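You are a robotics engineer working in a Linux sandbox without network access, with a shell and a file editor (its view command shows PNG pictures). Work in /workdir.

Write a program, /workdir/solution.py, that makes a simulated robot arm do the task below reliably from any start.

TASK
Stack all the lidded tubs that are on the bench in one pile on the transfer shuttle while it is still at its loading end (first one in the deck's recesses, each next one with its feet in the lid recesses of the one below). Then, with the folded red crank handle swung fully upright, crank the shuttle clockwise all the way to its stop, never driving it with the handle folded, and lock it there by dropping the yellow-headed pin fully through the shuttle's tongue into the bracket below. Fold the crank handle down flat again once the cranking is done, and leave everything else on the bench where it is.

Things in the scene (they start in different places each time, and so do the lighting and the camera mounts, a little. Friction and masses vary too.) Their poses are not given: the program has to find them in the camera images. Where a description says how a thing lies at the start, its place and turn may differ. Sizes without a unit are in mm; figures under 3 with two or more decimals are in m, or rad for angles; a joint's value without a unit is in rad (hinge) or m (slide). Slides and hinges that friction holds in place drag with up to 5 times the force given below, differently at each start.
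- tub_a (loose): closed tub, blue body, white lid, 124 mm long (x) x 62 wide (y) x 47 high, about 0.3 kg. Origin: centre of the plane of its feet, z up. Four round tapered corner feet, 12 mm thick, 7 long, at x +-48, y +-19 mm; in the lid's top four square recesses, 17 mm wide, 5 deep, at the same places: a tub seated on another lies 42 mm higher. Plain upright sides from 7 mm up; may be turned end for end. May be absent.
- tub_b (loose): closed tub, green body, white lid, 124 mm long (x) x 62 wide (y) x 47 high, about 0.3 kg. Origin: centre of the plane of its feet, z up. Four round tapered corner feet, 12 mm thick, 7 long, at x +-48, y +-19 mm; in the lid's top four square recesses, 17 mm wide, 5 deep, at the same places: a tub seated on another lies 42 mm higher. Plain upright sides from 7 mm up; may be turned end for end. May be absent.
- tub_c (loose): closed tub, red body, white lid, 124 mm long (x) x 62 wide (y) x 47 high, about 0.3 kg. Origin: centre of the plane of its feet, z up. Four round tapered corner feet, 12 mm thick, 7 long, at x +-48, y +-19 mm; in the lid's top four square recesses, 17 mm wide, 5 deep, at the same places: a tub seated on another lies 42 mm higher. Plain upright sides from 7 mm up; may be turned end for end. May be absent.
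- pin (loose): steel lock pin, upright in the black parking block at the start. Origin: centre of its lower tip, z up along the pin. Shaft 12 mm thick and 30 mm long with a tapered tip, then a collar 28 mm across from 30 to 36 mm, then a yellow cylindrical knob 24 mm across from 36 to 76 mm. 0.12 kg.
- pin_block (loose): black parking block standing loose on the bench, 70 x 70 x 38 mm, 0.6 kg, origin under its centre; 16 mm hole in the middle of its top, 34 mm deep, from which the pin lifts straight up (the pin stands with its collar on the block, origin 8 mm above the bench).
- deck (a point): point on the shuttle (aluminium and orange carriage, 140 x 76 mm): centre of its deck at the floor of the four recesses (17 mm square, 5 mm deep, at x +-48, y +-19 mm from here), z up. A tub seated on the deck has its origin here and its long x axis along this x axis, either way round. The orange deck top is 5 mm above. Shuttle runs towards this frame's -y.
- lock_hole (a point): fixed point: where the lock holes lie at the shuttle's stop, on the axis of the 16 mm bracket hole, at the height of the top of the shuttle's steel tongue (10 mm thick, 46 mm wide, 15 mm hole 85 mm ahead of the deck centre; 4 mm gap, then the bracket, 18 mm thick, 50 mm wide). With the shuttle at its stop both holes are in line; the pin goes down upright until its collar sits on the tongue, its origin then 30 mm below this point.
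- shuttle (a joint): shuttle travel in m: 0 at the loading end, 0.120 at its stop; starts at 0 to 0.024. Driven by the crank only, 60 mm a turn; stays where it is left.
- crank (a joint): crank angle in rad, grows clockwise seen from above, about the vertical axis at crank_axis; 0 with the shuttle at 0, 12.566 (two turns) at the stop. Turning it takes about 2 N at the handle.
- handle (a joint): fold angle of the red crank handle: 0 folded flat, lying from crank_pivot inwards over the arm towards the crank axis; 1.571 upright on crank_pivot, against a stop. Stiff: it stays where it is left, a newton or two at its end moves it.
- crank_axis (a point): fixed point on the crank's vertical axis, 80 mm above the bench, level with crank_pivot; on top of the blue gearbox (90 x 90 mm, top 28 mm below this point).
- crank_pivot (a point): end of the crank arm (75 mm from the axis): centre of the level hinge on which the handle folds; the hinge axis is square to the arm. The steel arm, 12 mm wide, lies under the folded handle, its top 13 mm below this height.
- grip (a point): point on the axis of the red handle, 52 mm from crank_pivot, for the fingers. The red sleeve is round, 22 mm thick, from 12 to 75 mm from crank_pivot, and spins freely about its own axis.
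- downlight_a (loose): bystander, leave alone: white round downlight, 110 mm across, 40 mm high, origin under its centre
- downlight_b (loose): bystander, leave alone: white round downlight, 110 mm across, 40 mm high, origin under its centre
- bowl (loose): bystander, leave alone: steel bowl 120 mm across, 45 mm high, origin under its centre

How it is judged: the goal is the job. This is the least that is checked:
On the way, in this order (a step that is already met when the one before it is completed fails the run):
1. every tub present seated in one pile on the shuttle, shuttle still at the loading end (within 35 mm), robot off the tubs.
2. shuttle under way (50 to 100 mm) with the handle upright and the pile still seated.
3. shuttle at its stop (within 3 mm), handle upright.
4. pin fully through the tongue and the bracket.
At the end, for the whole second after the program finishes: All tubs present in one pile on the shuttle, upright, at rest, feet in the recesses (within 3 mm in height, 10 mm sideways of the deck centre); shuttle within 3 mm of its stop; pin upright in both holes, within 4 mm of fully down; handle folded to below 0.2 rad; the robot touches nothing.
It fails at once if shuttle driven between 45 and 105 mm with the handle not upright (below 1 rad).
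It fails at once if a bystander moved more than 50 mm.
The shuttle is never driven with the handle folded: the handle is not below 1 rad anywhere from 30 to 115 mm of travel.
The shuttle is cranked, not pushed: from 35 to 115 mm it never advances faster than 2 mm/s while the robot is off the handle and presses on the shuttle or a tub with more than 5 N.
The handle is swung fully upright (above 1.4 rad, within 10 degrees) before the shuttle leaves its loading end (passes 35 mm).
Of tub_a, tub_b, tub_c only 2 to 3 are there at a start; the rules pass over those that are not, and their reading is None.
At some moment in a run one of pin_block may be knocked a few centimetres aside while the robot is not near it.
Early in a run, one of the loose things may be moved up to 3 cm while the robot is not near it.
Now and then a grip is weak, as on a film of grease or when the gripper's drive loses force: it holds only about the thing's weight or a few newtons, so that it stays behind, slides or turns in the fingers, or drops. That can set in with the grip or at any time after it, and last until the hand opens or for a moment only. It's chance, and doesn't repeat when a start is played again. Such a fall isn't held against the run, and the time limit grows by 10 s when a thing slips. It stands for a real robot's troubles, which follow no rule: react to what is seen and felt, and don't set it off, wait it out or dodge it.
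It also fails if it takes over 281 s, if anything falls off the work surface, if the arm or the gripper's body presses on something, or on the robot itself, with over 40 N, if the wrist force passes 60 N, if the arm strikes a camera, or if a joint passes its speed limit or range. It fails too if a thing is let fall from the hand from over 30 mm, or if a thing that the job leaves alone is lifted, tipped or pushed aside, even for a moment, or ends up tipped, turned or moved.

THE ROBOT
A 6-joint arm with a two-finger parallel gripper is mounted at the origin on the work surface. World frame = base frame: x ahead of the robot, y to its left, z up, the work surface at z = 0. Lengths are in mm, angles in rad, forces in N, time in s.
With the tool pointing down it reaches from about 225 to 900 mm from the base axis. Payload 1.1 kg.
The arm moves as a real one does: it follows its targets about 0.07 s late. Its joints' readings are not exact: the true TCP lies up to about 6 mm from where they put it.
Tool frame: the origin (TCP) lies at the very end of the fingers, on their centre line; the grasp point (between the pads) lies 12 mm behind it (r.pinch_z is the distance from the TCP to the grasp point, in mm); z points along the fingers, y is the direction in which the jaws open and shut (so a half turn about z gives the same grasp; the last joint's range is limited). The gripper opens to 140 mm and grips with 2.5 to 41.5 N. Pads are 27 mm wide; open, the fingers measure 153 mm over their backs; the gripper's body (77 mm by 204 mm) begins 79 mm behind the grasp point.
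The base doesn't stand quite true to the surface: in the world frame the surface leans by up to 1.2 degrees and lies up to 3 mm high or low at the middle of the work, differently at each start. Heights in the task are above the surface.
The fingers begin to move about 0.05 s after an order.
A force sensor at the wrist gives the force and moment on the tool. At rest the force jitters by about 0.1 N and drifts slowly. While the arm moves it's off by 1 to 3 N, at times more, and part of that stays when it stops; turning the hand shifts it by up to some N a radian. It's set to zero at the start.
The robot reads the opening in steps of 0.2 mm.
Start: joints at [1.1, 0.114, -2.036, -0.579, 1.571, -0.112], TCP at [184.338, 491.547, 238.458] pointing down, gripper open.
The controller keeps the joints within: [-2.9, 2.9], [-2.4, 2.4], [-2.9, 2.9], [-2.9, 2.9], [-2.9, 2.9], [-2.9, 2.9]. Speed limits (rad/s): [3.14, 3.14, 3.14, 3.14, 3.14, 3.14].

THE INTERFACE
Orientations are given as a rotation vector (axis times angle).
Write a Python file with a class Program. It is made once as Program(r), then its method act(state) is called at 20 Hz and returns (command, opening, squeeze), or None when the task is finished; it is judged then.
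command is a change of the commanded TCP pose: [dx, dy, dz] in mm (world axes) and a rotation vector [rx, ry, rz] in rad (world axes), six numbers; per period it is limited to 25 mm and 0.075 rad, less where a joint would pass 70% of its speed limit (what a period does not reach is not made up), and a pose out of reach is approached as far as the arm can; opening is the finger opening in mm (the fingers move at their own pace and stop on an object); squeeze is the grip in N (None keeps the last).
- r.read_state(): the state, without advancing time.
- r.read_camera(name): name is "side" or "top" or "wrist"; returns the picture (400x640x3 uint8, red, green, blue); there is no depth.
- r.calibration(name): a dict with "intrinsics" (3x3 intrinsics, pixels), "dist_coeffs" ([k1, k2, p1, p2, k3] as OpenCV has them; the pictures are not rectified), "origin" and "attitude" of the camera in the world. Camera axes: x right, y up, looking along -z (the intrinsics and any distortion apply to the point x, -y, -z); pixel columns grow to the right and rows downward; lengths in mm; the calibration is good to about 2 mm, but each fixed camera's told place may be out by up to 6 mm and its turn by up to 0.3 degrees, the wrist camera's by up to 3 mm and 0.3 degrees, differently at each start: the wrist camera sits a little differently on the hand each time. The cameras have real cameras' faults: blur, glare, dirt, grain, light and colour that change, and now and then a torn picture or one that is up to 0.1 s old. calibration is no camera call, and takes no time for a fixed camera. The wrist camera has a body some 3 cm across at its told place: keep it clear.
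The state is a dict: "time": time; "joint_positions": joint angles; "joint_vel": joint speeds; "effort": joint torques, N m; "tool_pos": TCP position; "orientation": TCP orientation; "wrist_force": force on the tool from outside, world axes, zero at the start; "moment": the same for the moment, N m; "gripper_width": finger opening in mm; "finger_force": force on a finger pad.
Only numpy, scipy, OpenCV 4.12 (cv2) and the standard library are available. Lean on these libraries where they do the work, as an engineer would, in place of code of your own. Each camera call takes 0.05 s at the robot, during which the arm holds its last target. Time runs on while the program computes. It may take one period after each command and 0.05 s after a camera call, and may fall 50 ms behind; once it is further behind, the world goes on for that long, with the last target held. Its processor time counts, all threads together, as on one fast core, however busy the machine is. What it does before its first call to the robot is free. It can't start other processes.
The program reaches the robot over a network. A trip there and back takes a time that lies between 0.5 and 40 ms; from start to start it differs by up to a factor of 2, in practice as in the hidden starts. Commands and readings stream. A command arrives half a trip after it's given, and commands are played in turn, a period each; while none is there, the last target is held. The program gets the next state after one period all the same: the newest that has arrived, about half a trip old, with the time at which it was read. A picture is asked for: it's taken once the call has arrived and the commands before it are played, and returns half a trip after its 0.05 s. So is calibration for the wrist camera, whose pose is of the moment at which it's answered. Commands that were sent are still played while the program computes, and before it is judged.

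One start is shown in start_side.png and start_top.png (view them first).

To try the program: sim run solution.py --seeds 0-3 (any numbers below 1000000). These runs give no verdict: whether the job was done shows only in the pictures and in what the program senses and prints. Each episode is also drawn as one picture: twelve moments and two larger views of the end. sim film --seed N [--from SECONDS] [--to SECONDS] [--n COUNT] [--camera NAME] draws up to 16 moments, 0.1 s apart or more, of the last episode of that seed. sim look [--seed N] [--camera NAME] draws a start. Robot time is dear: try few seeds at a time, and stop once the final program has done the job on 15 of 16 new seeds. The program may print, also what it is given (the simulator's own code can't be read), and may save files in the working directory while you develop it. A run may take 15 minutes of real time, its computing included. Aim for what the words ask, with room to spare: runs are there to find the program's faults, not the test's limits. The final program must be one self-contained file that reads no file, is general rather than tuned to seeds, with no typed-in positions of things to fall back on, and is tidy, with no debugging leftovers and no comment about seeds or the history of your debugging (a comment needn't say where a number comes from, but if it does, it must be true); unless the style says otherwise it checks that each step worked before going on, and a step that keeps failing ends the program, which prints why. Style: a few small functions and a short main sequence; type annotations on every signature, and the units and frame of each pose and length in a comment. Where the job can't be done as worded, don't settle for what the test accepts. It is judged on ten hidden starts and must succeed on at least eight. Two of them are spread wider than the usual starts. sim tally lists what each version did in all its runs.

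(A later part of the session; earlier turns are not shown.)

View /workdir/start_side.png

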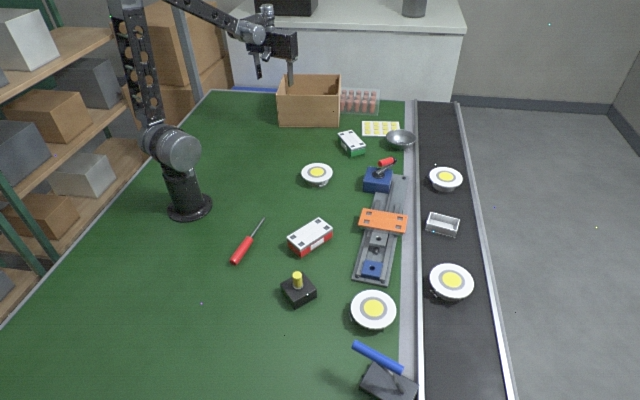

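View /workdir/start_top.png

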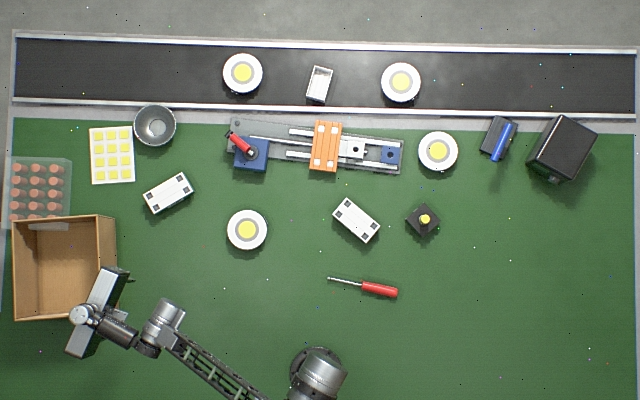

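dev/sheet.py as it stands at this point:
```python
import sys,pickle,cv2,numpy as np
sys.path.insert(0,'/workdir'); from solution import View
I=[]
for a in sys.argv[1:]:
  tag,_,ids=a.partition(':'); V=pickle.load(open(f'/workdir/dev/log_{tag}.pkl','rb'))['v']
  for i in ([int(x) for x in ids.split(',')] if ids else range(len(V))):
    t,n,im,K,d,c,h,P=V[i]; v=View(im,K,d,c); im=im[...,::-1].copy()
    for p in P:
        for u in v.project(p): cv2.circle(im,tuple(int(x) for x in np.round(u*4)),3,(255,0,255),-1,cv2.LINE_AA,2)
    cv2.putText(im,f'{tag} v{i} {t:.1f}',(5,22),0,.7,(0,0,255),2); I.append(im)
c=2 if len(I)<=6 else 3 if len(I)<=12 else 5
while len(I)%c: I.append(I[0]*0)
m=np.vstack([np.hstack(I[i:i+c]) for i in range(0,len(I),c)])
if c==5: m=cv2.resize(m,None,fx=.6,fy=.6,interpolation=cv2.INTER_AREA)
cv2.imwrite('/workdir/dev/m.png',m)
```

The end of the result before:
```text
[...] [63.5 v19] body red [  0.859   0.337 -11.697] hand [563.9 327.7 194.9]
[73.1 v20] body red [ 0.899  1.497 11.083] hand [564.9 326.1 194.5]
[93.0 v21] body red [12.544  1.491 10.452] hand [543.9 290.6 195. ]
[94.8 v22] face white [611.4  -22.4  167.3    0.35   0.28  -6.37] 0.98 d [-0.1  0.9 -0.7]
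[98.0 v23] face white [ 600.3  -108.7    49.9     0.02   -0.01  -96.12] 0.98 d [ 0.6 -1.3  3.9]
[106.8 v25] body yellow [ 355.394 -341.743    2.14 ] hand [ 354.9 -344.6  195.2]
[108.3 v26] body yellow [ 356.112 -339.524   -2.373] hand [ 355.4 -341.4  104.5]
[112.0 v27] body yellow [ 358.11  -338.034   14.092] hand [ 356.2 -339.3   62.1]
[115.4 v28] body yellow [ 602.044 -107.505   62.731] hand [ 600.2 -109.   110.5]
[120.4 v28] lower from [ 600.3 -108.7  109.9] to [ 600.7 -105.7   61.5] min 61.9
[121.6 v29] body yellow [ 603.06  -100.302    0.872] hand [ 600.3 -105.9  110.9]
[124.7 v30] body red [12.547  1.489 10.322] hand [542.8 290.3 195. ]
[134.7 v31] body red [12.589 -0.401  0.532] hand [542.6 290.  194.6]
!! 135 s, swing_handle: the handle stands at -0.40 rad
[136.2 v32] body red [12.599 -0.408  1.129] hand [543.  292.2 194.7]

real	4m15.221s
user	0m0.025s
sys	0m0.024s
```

```bash
cd /workdir; python3 dev/sheet.py 99787:7,16,18,20,21,23,25,26,27,28,29,31
```

View /workdir/dev/m.png

View /workdir/pics/film_3_0.png

```text
Traceback (most recent call last):
  File "/workdir/dev/sheet.py", line 7, in <module>
    t,n,im,K,d,c,h,P=V[i]; v=View(im,K,d,c); im=im[...,::-1].copy()
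                     ~^^^
IndexError: list index out of range
```

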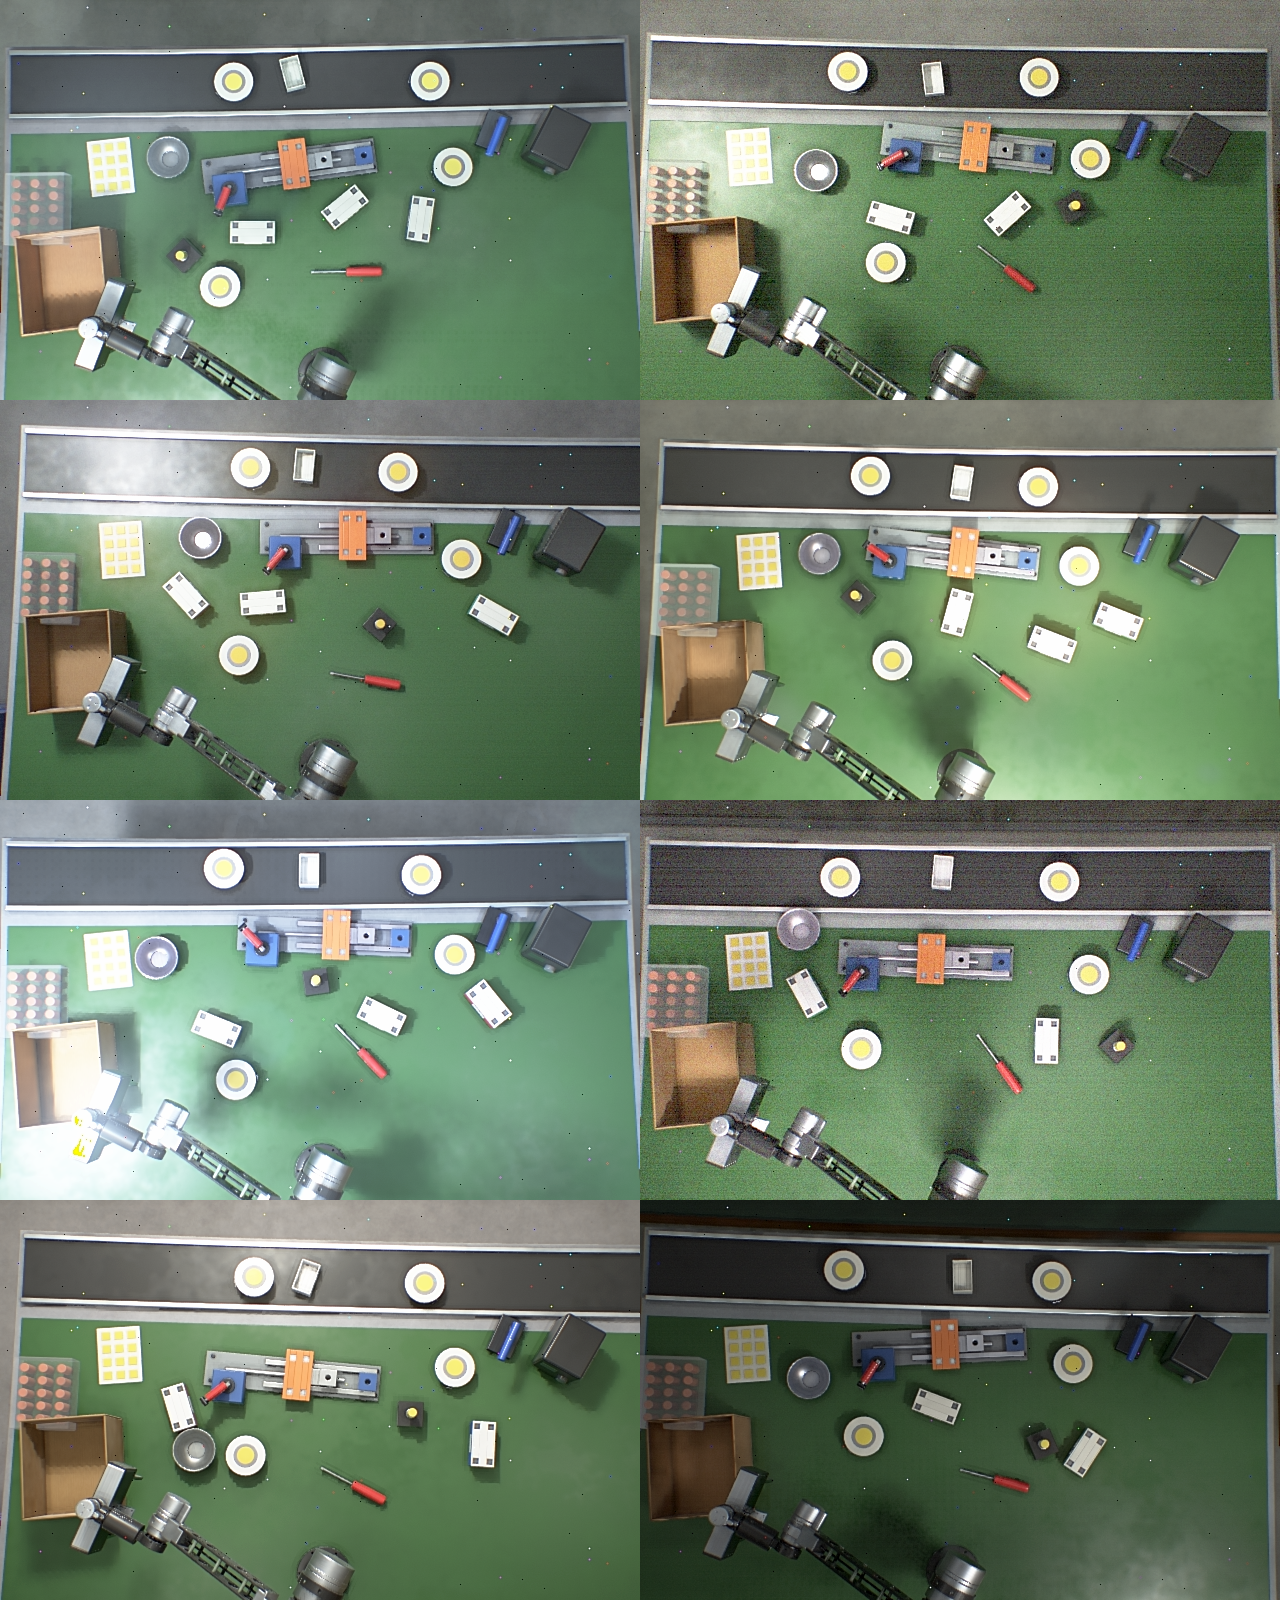

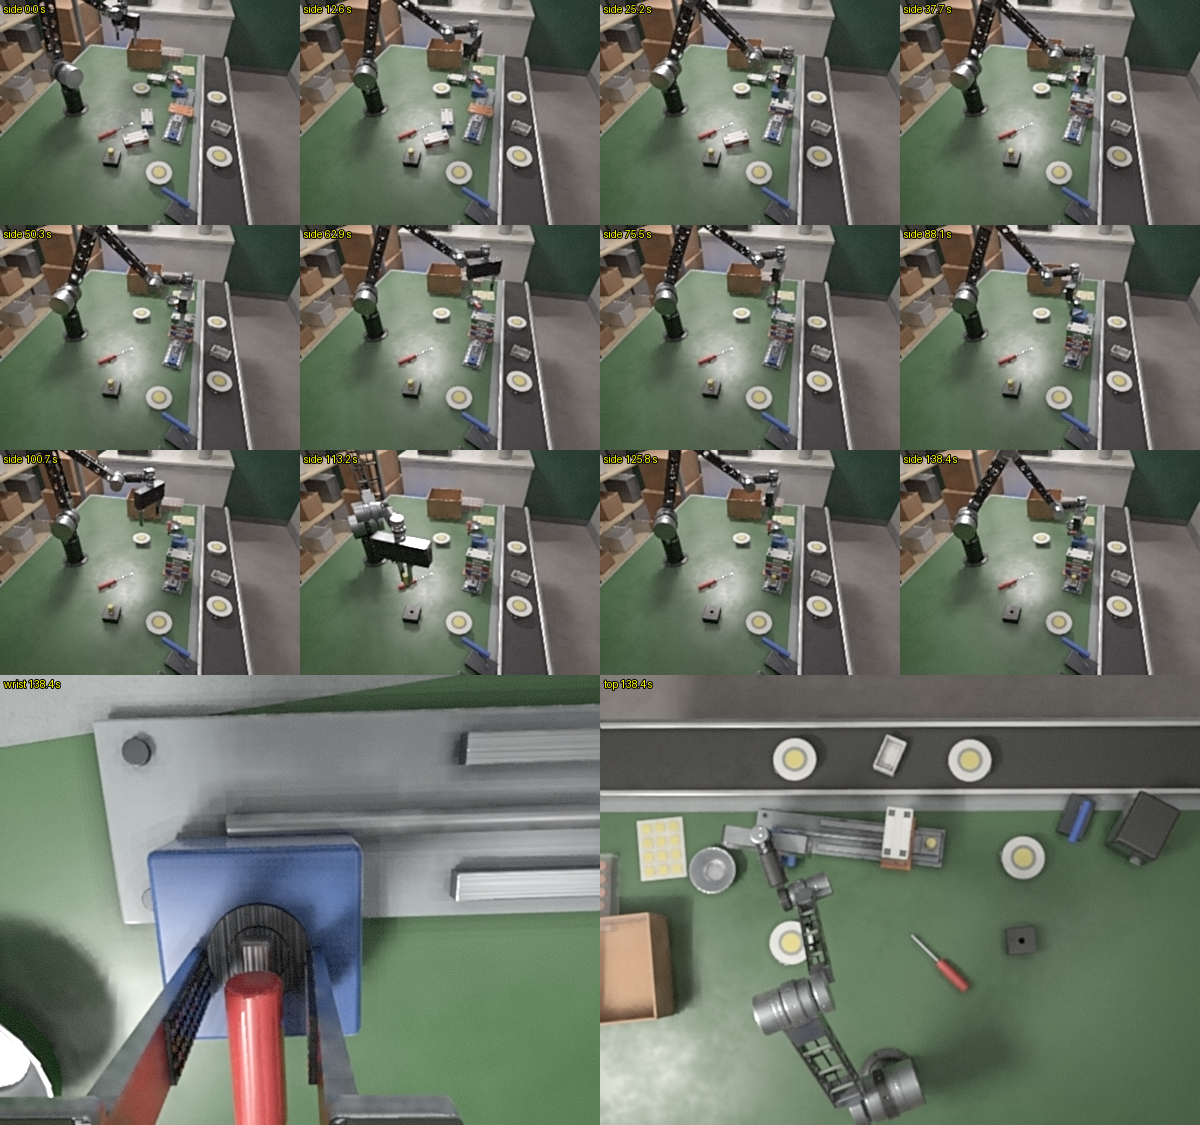

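```bash
cd /workdir; python3 dev/sheet.py 99787:18,20,21,23,25,26,27,28,22
```

View /workdir/dev/m.png

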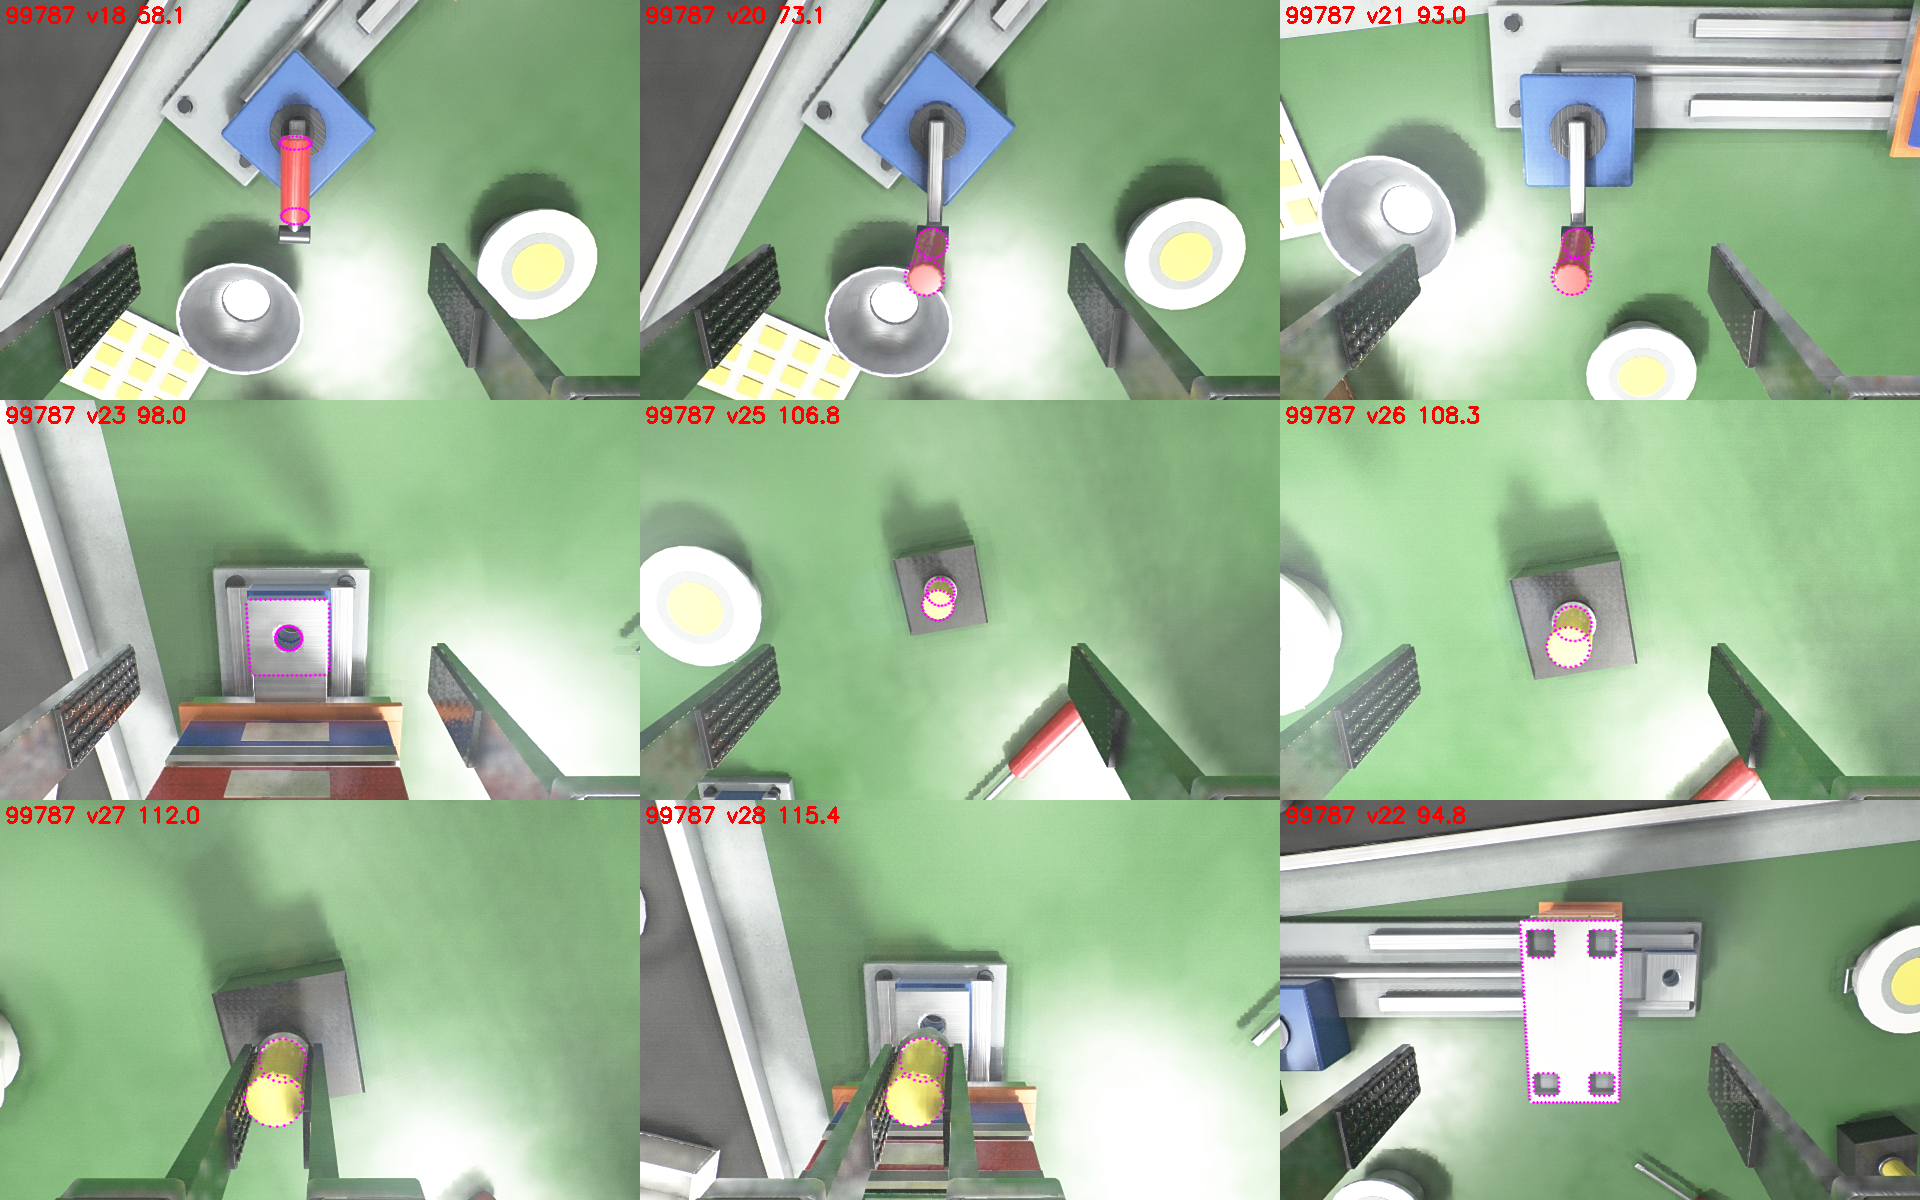

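```bash
cd /workdir; cat > dev/tr.py <<'E'
import sys,pickle,numpy as np
np.set_printoptions(suppress=True,linewidth=170,threshold=100000)
S=np.array(pickle.load(open(f'/workdir/dev/log_{sys.argv[1]}.pkl','rb'))['s'])
for a in sys.argv[2:]:
    t0,t1,k=map(float,a.split(',')); print(S[(S[:,0]>=t0)&(S[:,0]<=t1)][::int(k),:13].round(1))
E
python3 dev/tr.py 99787 22,23.8,2 30,31.5,1 60,61.5,2 66,71.5,4 75,91.5,8 115.5,120,3
```

```text
[[ 22.  621.9  88.2  60.6 622.7  88.2  62.8   0.6  -0.2  -3.4  61.9  35.    0. ]
 [ 22.1 621.9  88.2  60.6 622.3  88.2  61.5   0.4  -0.5  -3.   61.9  35.    0. ]
 [ 22.2 621.9  88.2  60.  622.4  88.3  61.6   0.5  -0.4  -2.8  61.9  35.    0. ]
 [ 22.3 621.9  88.2  58.8 622.2  88.2  61.4   0.4  -0.2  -2.9  61.9  35.    0. ]
 [ 22.4 621.9  88.2  57.6 622.5  88.3  61.2   0.4  -0.3  -2.7  61.9  35.    0. ]
 [ 22.5 621.9  88.2  56.4 622.3  88.3  59.8   0.4   0.1  -2.7  61.9  35.    0. ]
 [ 22.6 621.9  88.2  55.2 622.1  88.2  58.3   0.1  -0.5  -2.7  61.9  35.    0. ]
 [ 22.7 621.9  88.2  54.  622.1  88.2  56.9   0.5  -0.5  -2.9  61.9  35.    0. ]
 [ 22.8 621.9  88.2  52.8 622.1  88.2  55.7   0.8   0.   -3.2  61.9  35.    0. ]
 [ 22.9 621.9  88.2  51.6 622.1  88.2  54.5  -0.6  -0.3  -0.6  61.9  35.    0. ]
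 [ 23.  621.9  88.2  50.4 622.9  88.3  54.4  -1.   -0.4   4.2  61.9  35.    0. ]
 [ 23.1 621.9  88.2  50.4 623.6  88.4  54.3  -1.8  -0.6   9.   61.9  35.    0. ]
 [ 23.2 621.9  88.2  50.6 624.1  88.4  54.3  -1.8  -0.5   9.2  61.9  35.    0. ]
 [ 23.3 621.9  88.2  52.1 624.1  88.4  54.3  -1.8  -0.5   9.2  61.9  35.    0. ]
 [ 23.4 621.9  88.2  53.  624.   88.4  54.4   1.7   0.    3.7  61.9  35.    0. ]
 [ 23.5 621.9  88.2  53.  623.2  88.3  54.4   1.1   0.1   1.4  61.9  35.   77.9]
 [ 23.6 621.9  88.2  53.  622.4  88.2  54.    0.4  -0.5  -0.1  69.3   0.   77.9]
 [ 23.7 621.9  88.2  53.  622.2  88.2  53.9   0.3  -0.4   0.1  76.9   0.   77.9]]
[[  30.   421.9 -177.4   27.2  421.8 -177.3   34.8    0.    -0.     0.1   76.1    0.    76. ]
 [  30.1  421.9 -177.4   24.7  421.8 -177.3   31.6    0.6   -0.2    0.2   76.1    0.    76. ]
 [  30.1  421.9 -177.4   22.5  421.7 -177.3   28.6   -0.     0.     0.6   76.1    0.    76. ]
 [  30.2  421.9 -177.4   20.6  421.7 -177.3   25.8    0.7   -0.2    0.6   76.1    0.    76. ]
 [  30.2  421.9 -177.4   19.2  421.7 -177.2   23.3    0.6    0.1   -0.3   76.1    0.    76. ]
 [  30.3  421.9 -177.4   18.1  421.7 -177.2   21.2    0.6   -0.    -0.    76.1    0.    76. ]
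 [  30.3  421.9 -177.4   17.5  421.7 -177.2   19.4    0.4   -0.1   -0.1   76.1    0.    76. ]
 [  30.4  421.9 -177.4   17.2  421.7 -177.2   18.     0.6    0.1   -0.5   76.1    0.    76. ]
 [  30.4  421.9 -177.4   17.2  421.7 -177.2   16.9    0.5   -0.1   -0.3   76.1    0.     0. ]
 [  30.5  421.9 -177.4   17.2  421.7 -177.3   16.4    0.3   -0.1   -0.2   76.1    0.     0. ]
 [  30.5  421.9 -177.4   17.2  421.8 -177.3   16.2    0.5   -0.1    0.    75.2    0.     0. ]
 [  30.6  421.9 -177.4   17.2  421.8 -177.3   16.3    0.5   -0.3    0.    68.7    0.     0. ]
 [  30.6  421.9 -177.4   17.2  421.8 -177.4   16.3    0.6   -0.5    1.1   61.9   35.     0. ]
 [  30.7  421.9 -177.4   17.2  421.8 -177.4   16.3    0.1    0.     1.1   61.9   35.     0. ]
 [  30.7  421.9 -177.4   17.2  421.8 -177.4   16.3    0.1   -0.     1.1   61.9   35.     0. ]
 [  30.8  421.9 -177.4   17.2  421.8 -177.4   16.3    0.2    0.2    1.1   61.9   35.     0. ]
 [  30.8  421.9 -177.4   17.2  421.8 -177.4   16.3   -0.1   -0.4    1.1   61.9   35.     0. ]
 [  30.9  421.9 -177.4   17.7  421.9 -177.3   16.3    0.2   -0.4    0.4   61.9   27.5    0. ]
 [  30.9  421.9 -177.4   18.9  421.9 -177.3   16.3    0.1   -0.6    0.5   61.9   22.4    0. ]
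 [  31.   421.9 -177.4   20.7  421.9 -177.3   16.3    0.1   -0.6   -0.2   61.9   21.9    0. ]
 [  31.   421.9 -177.4   23.   421.8 -177.1   16.5    0.7   -0.2   -2.1   61.9   21.8    0. ]
 [  31.1  421.9 -177.4   25.5  421.4 -176.8   17.3    0.2   -0.3   -2.1   61.9   21.8    0. ]
 [  31.1  421.9 -177.4   27.7  421.3 -176.7   19.     0.3   -0.3   -2.    61.9   21.8    0. ]
 [  31.2  421.9 -177.4   29.6  421.3 -176.7   21.5    0.3    0.2   -2.    61.9   21.8    0. ]
 [  31.2  421.9 -177.4   30.8  421.2 -176.7   24.1    1.2    0.    -2.4   61.9   35.     0. ]
 [  31.3  421.9 -177.4   31.2  421.3 -176.7   26.6    0.5    0.5   -2.9   61.9   35.     0. ]
 [  31.3  421.9 -177.4   31.2  421.3 -176.8   28.7    0.5   -0.2   -2.2   61.9   35.     0. ]
 [  31.4  421.9 -177.4   31.2  421.4 -176.8   30.1    0.2   -0.1   -2.4   61.9   35.     0. ]
 [  31.4  421.9 -177.4   31.2  421.6 -176.9   30.7    0.3   -0.2   -2.2   61.9   35.     0. ]
 [  31.5  421.9 -177.4   31.2  421.6 -176.9   30.7    0.3    0.1   -2.6   61.9   35.     0. ]]
[[ 60.  588.1 292.4 108.8 588.2 291.9 121.3   0.6  -0.6  -0.4  42.    0.   42. ]
 [ 60.1 588.1 292.4 102.5 588.2 292.  114.4   0.5  -1.4  -0.4  42.    0.   42. ]
 [ 60.2 588.1 292.4  97.2 588.1 292.  107.8   0.1  -0.1   0.3  42.    0.   42. ]
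 [ 60.3 588.1 292.4  93.2 588.1 292.  102.    0.4  -0.5   0.2  42.    0.   42. ]
 [ 60.4 588.1 292.4  90.6 588.1 292.1  97.4  -0.2  -0.9   0.1  42.    0.   42. ]
 [ 60.5 588.1 292.4  89.8 588.1 292.1  94.1   0.4  -0.8  -0.1  42.    0.   42. ]
 [ 60.6 588.1 292.4  89.8 588.1 292.1  92.6   0.4  -1.   -0.2  42.    0.    0. ]
 [ 60.7 588.1 292.4  89.8 588.2 292.2  92.4   0.3  -0.9   0.2  34.6   0.    0. ]
 [ 60.8 588.1 292.4  89.8 588.1 292.1  92.3  -0.8  -1.9  -0.3  18.7  16.3   0. ]
 [ 60.9 588.1 292.4  89.8 588.1 292.1  92.3  -0.1  -1.7   0.6  18.7  16.4   0. ]
 [ 61.  588.1 292.4  90.  588.1 292.1  92.3  -0.1  -1.8   0.5  18.7  16.4   0. ]
 [ 61.1 587.8 292.8  91.5 588.1 292.1  92.3  -0.1  -1.7   0.5  18.7  16.4   0. ]
 [ 61.2 587.3 293.6  94.  588.  292.   92.5   0.8  -1.9  -1.6  18.7  16.    0. ]
 [ 61.3 586.5 294.8  97.5 587.5 292.   94.    3.9  -1.7  -3.5  18.7  15.7   0. ]
 [ 61.4 586.  295.5  99.3 587.2 292.5  97.6   3.2  -3.3  -1.9  17.8  15.8  33.8]]
[[ 66.  587.7 293.   92.2 587.7 292.8  95.    0.5  -1.   -0.   42.    0.    0. ]
 [ 66.2 587.7 293.   92.2 587.7 292.8  94.8  -0.3  -1.8   0.8  21.3  18.    0. ]
 [ 66.4 587.6 293.1  92.4 587.7 292.7  94.8  -0.2  -1.8   1.   21.3  18.    0. ]
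 [ 66.6 586.8 294.4  96.3 587.6 292.7  95.    1.2  -2.   -1.2  21.3  17.9   0. ]
 [ 66.8 584.8 297.2 103.3 586.5 293.2  99.7   4.5  -3.2  -3.3  21.3  17.9   0. ]
 [ 67.  582.4 300.7 110.1 585.2 295.7 108.    4.1  -6.3  -1.5  21.3  18.    0. ]
 [ 67.2 579.6 304.8 116.4 583.4 298.5 115.2   4.3  -7.5   0.4  21.3  18.    0. ]
 [ 67.4 576.5 309.3 122.2 581.2 302.  122.    4.2  -9.5   1.8  21.3  18.    0. ]
 [ 67.6 573.1 314.3 127.5 578.7 306.1 128.3   3.3 -10.6   3.4  21.3  18.    0. ]
 [ 67.8 569.4 319.6 132.3 575.8 311.  134.3   3.3 -11.1   5.1  21.3  18.    0. ]
 [ 68.  565.5 325.4 136.3 572.6 316.8 139.7   2.7 -11.    7.1  21.1  18.    0. ]
 [ 68.2 561.6 331.1 139.4 569.1 323.2 144.5   1.8  -9.9   8.4  21.1  18.    0. ]
 [ 68.4 558.8 335.1 141.4 565.7 329.5 148.2   3.2  -8.5   8.9  21.1  18.    0. ]
 [ 68.6 556.9 337.8 142.8 563.  333.8 150.3   2.8  -7.7   9.1  21.1  18.    0. ]
 [ 68.8 555.7 339.7 143.9 561.1 336.8 151.5   2.8  -6.3   8.6  21.1  18.    0. ]
 [ 69.  554.6 341.2 144.6 559.7 338.8 152.3   3.   -5.7   7.9  21.1  18.    0. ]
 [ 69.2 553.5 342.9 145.3 558.4 340.6 152.9   3.4  -5.2   7.4  21.1  18.    0. ]
 [ 69.4 552.3 344.5 145.8 557.1 342.5 153.4   3.3  -4.5   6.8  21.1  18.    0. ]
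 [ 69.6 551.2 346.1 146.2 555.9 344.3 153.9   3.6  -4.1   6.4  21.1  18.    0. ]
 [ 69.8 550.1 347.8 146.6 554.7 346.  154.2   3.7  -3.9   6.5  21.1  18.    0. ]
 [ 70.  549.  349.4 146.9 553.5 347.8 154.5   3.6  -3.7   6.5  21.1  18.    0. ]
 [ 70.2 547.8 351.1 147.1 552.2 349.5 154.8   3.4  -4.1   7.   21.1  18.    0. ]
 [ 70.4 546.7 352.7 147.3 551.  351.3 155.    2.9  -3.2   6.6  21.1  18.    0. ]
 [ 70.6 545.5 354.4 147.4 549.8 353.1 155.1   3.   -3.2   6.8  21.1  18.    0. ]
 [ 70.8 544.4 356.1 147.3 548.6 354.9 155.1   2.5  -3.3   6.1  21.3  18.    0. ]
 [ 71.  543.3 357.7 147.2 547.6 356.3 155.1   3.5  -4.7   5.4  21.3  18.    0. ]
 [ 71.2 543.3 357.7 147.2 547.4 356.6 155.1   4.2  -6.    5.3  21.3  18.    0. ]
 [ 71.4 547.  357.5 151.5 547.4 356.5 155.2   4.2  -5.4   4.5  21.3  18.    0. ]]
[[ 75.  554.8 345.9 172.9 554.3 344.7 174.2   0.2  -0.3   0.   48.4   0.   42. ]
 [ 75.4 554.8 345.9 172.  554.9 345.  175.9   0.5  -0.2   0.1  42.    0.   42. ]
 [ 75.8 554.8 345.9 153.9 555.5 345.3 166.9   0.6  -0.5   0.9  42.    0.   42. ]
 [ 76.2 554.8 345.9 127.8 554.9 345.3 139.6   0.9  -0.4  -0.2  42.    0.   42. ]
 [ 76.6 554.8 345.9 117.9 554.9 345.4 121.7   0.1  -0.3   0.1  42.    0.    0. ]
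 [ 77.  554.8 345.9 117.9 554.6 346.2 121.   -0.2   1.2   1.   21.5  35.    0. ]
 [ 77.4 564.4 350.9 117.9 558.2 348.3 121.1  -2.2   1.7   1.5  21.5  35.    0. ]
 [ 77.8 591.2 356.8 117.9 579.8 356.8 121.2  -1.6   3.3   0.5  21.5  35.    0. ]
 [ 78.2 620.5 351.6 117.9 609.8 357.2 121.3   0.6   7.6  -2.   21.5  35.    0. ]
 [ 78.6 645.8 335.6 117.6 637.9 345.5 121.2   5.3   8.6  -4.   21.5  35.    0. ]
 [ 79.  662.8 311.1 116.9 660.1 321.7 121.    7.7   5.4  -3.3  21.5  35.    0. ]
 [ 79.4 668.  281.7 116.8 670.2 291.6 120.5   7.5   1.   -0.3  21.5  35.    0. ]
 [ 79.8 661.3 252.7 116.8 667.  261.1 120.1   5.6  -0.9   1.9  21.5  35.    0. ]
 [ 80.2 644.  228.4 116.8 652.3 235.  119.7   4.3  -2.5   4.   21.5  34.9   0. ]
 [ 80.6 618.6 212.7 117.1 628.6 216.8 119.4   2.4  -2.2   5.9  21.5  35.    0. ]
 [ 81.  589.2 208.2 117.5 599.4 209.  119.3   1.4   0.6   4.6  21.5  34.9   0. ]
 [ 81.4 560.4 215.7 117.5 570.1 213.3 119.5   4.    6.9   0.4  21.5  35.    0. ]
 [ 81.8 537.2 234.4 117.4 545.  228.2 119.7   9.3   7.6  -3.6  21.5  35.    0. ]
 [ 82.2 523.3 260.8 117.1 528.6 250.1 119.9   8.8   2.4  -1.3  21.5  35.    0. ]
 [ 82.6 520.5 290.5 116.9 521.  277.2 120.1   5.1  -1.2   2.2  21.5  35.    0. ]
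 [ 83.  528.8 319.1 117.2 524.8 307.9 120.4   2.6  -2.6   6.3  21.5  34.9   0. ]
 [ 83.4 547.9 341.9 117.6 539.6 333.4 120.7   0.9  -2.1   6.6  21.5  34.9   0. ]
 [ 83.8 574.5 355.2 118.2 563.  351.2 121.   -0.   -1.6   6.3  21.5  34.9   0. ]
 [ 84.2 604.3 356.6 118.5 591.  358.7 121.1  -0.5  -0.7   4.7  21.5  34.9   0. ]
 [ 84.6 632.2 346.  118.6 620.7 354.3 121.2   1.5   7.8   0.   21.5  35.    0. ]
 [ 85.  654.5 326.1 118.4 646.5 338.4 121.1   8.3   9.5  -3.8  21.5  35.    0. ]
 [ 85.4 667.4 299.2 117.9 665.3 310.8 120.8   8.1   4.1  -2.2  21.5  35.    0. ]
 [ 85.8 667.6 269.3 117.9 670.3 279.4 120.3   5.    0.1   1.9  21.5  35.    0. ]
 [ 86.2 656.3 241.7 117.9 662.2 249.8 119.9   5.   -1.1   1.9  21.5  34.9   0. ]
 [ 86.6 635.3 220.5 117.9 643.6 226.6 119.7   3.6  -2.    2.3  21.5  35.    0. ]
 [ 87.  607.8 209.2 117.9 617.6 212.2 119.5   1.8  -0.6   1.3  21.5  34.9   0. ]
 [ 87.4 578.  209.4 117.8 588.2 209.1 119.5   1.5   6.8  -2.9  21.5  35.    0. ]
 [ 87.8 550.8 221.6 117.3 560.2 217.6 119.6   6.1   7.8  -5.7  21.5  35.    0. ]
 [ 88.2 530.7 243.6 116.4 538.6 235.  119.8   8.8   4.9  -4.8  21.5  35.    0. ]
 [ 88.6 521.1 267.7 116.2 524.9 258.5 120.1   9.6   1.8  -5.3  21.5  35.    0. ]
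 [ 89.  519.8 279.6 116.1 521.4 274.8 120.1   3.   -1.    3.4  21.5  35.    0. ]
 [ 89.4 519.6 284.9 116.3 520.8 282.9 120.2   3.9  -1.1   5.2  21.5  34.9   0. ]
 [ 89.8 520.  288.9 116.6 520.9 286.8 120.2   3.9  -1.4   5.   21.5  34.9   0. ]
 [ 90.2 520.5 292.8 116.8 521.1 290.8 120.3   3.5  -1.7   5.4  21.5  34.9   0. ]
 [ 90.6 521.  296.3 117.4 521.4 292.5 120.2  -0.4  -8.4   9.3  21.5  34.9   0. ]
 [ 91.  521.4 293.3 117.5 521.5 292.6 120.2  -1.1  -7.6   9.8  21.5  34.9   0. ]
 [ 91.4 521.4 293.3 117.5 519.7 292.9 118.6   0.5  -0.5   0.1  37.3   0.   37.5]]
[[ 115.7  600.3 -108.7  109.9  600.5 -109.2  110.1   -0.    -1.3   -1.1   23.4   35.     0. ]
 [ 115.9  600.3 -108.7  109.9  600.6 -109.1  110.1   -0.    -1.    -1.2   23.4   35.     0. ]
 [ 116.   600.3 -108.7  108.1  600.6 -109.1  109.8   -0.2   -0.9   -1.1   23.4   35.     0. ]
 [ 116.2  600.3 -108.7  106.3  601.  -109.3  108.3   -0.1   -0.9   -0.9   23.4   35.     0. ]
 [ 116.3  600.3 -108.7  104.5  601.2 -109.3  106.4   -0.2   -1.4   -1.4   23.4   35.     0. ]
 [ 116.5  600.3 -108.7  102.7  600.7 -109.2  104.2   -0.4   -1.1   -1.2   23.4   35.     0. ]
 [ 116.6  600.3 -108.7  100.9  600.6 -109.1  102.3   -0.4   -0.8   -0.9   23.4   35.     0. ]
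 [ 116.8  600.3 -108.7   99.1  600.5 -109.1  100.5   -0.1   -0.9   -1.1   23.4   35.     0. ]
 [ 116.9  600.3 -108.7   97.3  600.4 -109.1   98.7   -0.3   -1.1   -0.9   23.4   35.     0. ]
 [ 117.1  600.3 -108.7   95.5  600.4 -109.1   96.8   -0.2   -1.1   -1.    23.4   35.     0. ]
 [ 117.2  600.3 -108.7   93.7  600.4 -108.9   95.    -0.1   -1.    -0.8   23.4   35.     0. ]
 [ 117.4  600.3 -108.7   91.9  600.4 -108.9   93.2   -0.2   -1.    -1.2   23.4   35.     0. ]
 [ 117.5  600.3 -108.7   90.1  600.4 -108.9   91.4    0.1   -1.3   -1.    23.4   35.     0. ]
 [ 117.7  600.3 -108.7   88.3  600.4 -108.9   89.6   -0.2   -1.1   -1.1   23.4   35.     0. ]
 [ 117.8  600.3 -108.7   86.5  600.4 -108.9   87.8    0.2   -1.1   -0.8   23.4   35.     0. ]
 [ 118.   600.3 -108.7   84.7  600.4 -108.9   86.     0.2   -0.7   -1.2   23.4   35.     0. ]
 [ 118.1  600.3 -108.7   82.9  600.4 -108.9   84.2    0.1   -0.8   -0.6   23.4   35.     0. ]
 [ 118.3  600.3 -108.7   81.1  600.9 -109.    83.    -0.8   -0.7    2.7   23.4   35.     0. ]
 [ 118.4  600.3 -108.7   79.3  601.2 -108.5   81.6    0.3    1.4    1.4   23.4   35.     0. ]
 [ 118.6  600.3 -108.5   77.5  601.1 -107.5   79.2    0.4    3.6    3.7   23.4   35.     0. ]
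 [ 118.7  600.3 -108.2   75.7  600.7 -106.9   76.9    1.9    4.5    0.3   23.4   35.     0. ]
 [ 118.9  600.3 -107.9   73.9  600.7 -106.6   74.9    1.9    3.5    0.3   23.4   35.     0. ]
 [ 119.   600.3 -107.6   72.1  600.7 -106.4   73.1    1.8    3.2    0.3   23.4   35.     0. ]
 [ 119.2  600.4 -107.3   70.3  600.7 -106.3   71.4    1.5    3.7    0.4   23.4   35.     0. ]
 [ 119.3  600.4 -107.1   68.5  600.7 -106.2   69.6    2.2    3.5    0.2   23.4   35.     0. ]
 [ 119.5  600.4 -106.8   66.7  600.7 -106.1   67.8    2.3    3.8    0.1   23.4   35.     0. ]
 [ 119.6  600.4 -106.5   64.9  600.7 -106.    66.1    1.7    3.5    0.2   23.4   35.     0. ]
 [ 119.8  600.5 -106.3   63.1  600.7 -105.9   64.3    1.9    3.3    0.2   23.4   35.     0. ]
 [ 119.9  600.5 -106.    61.3  600.8 -105.9   62.8    1.3    3.4    1.8   23.4   35.     0. ]]
```

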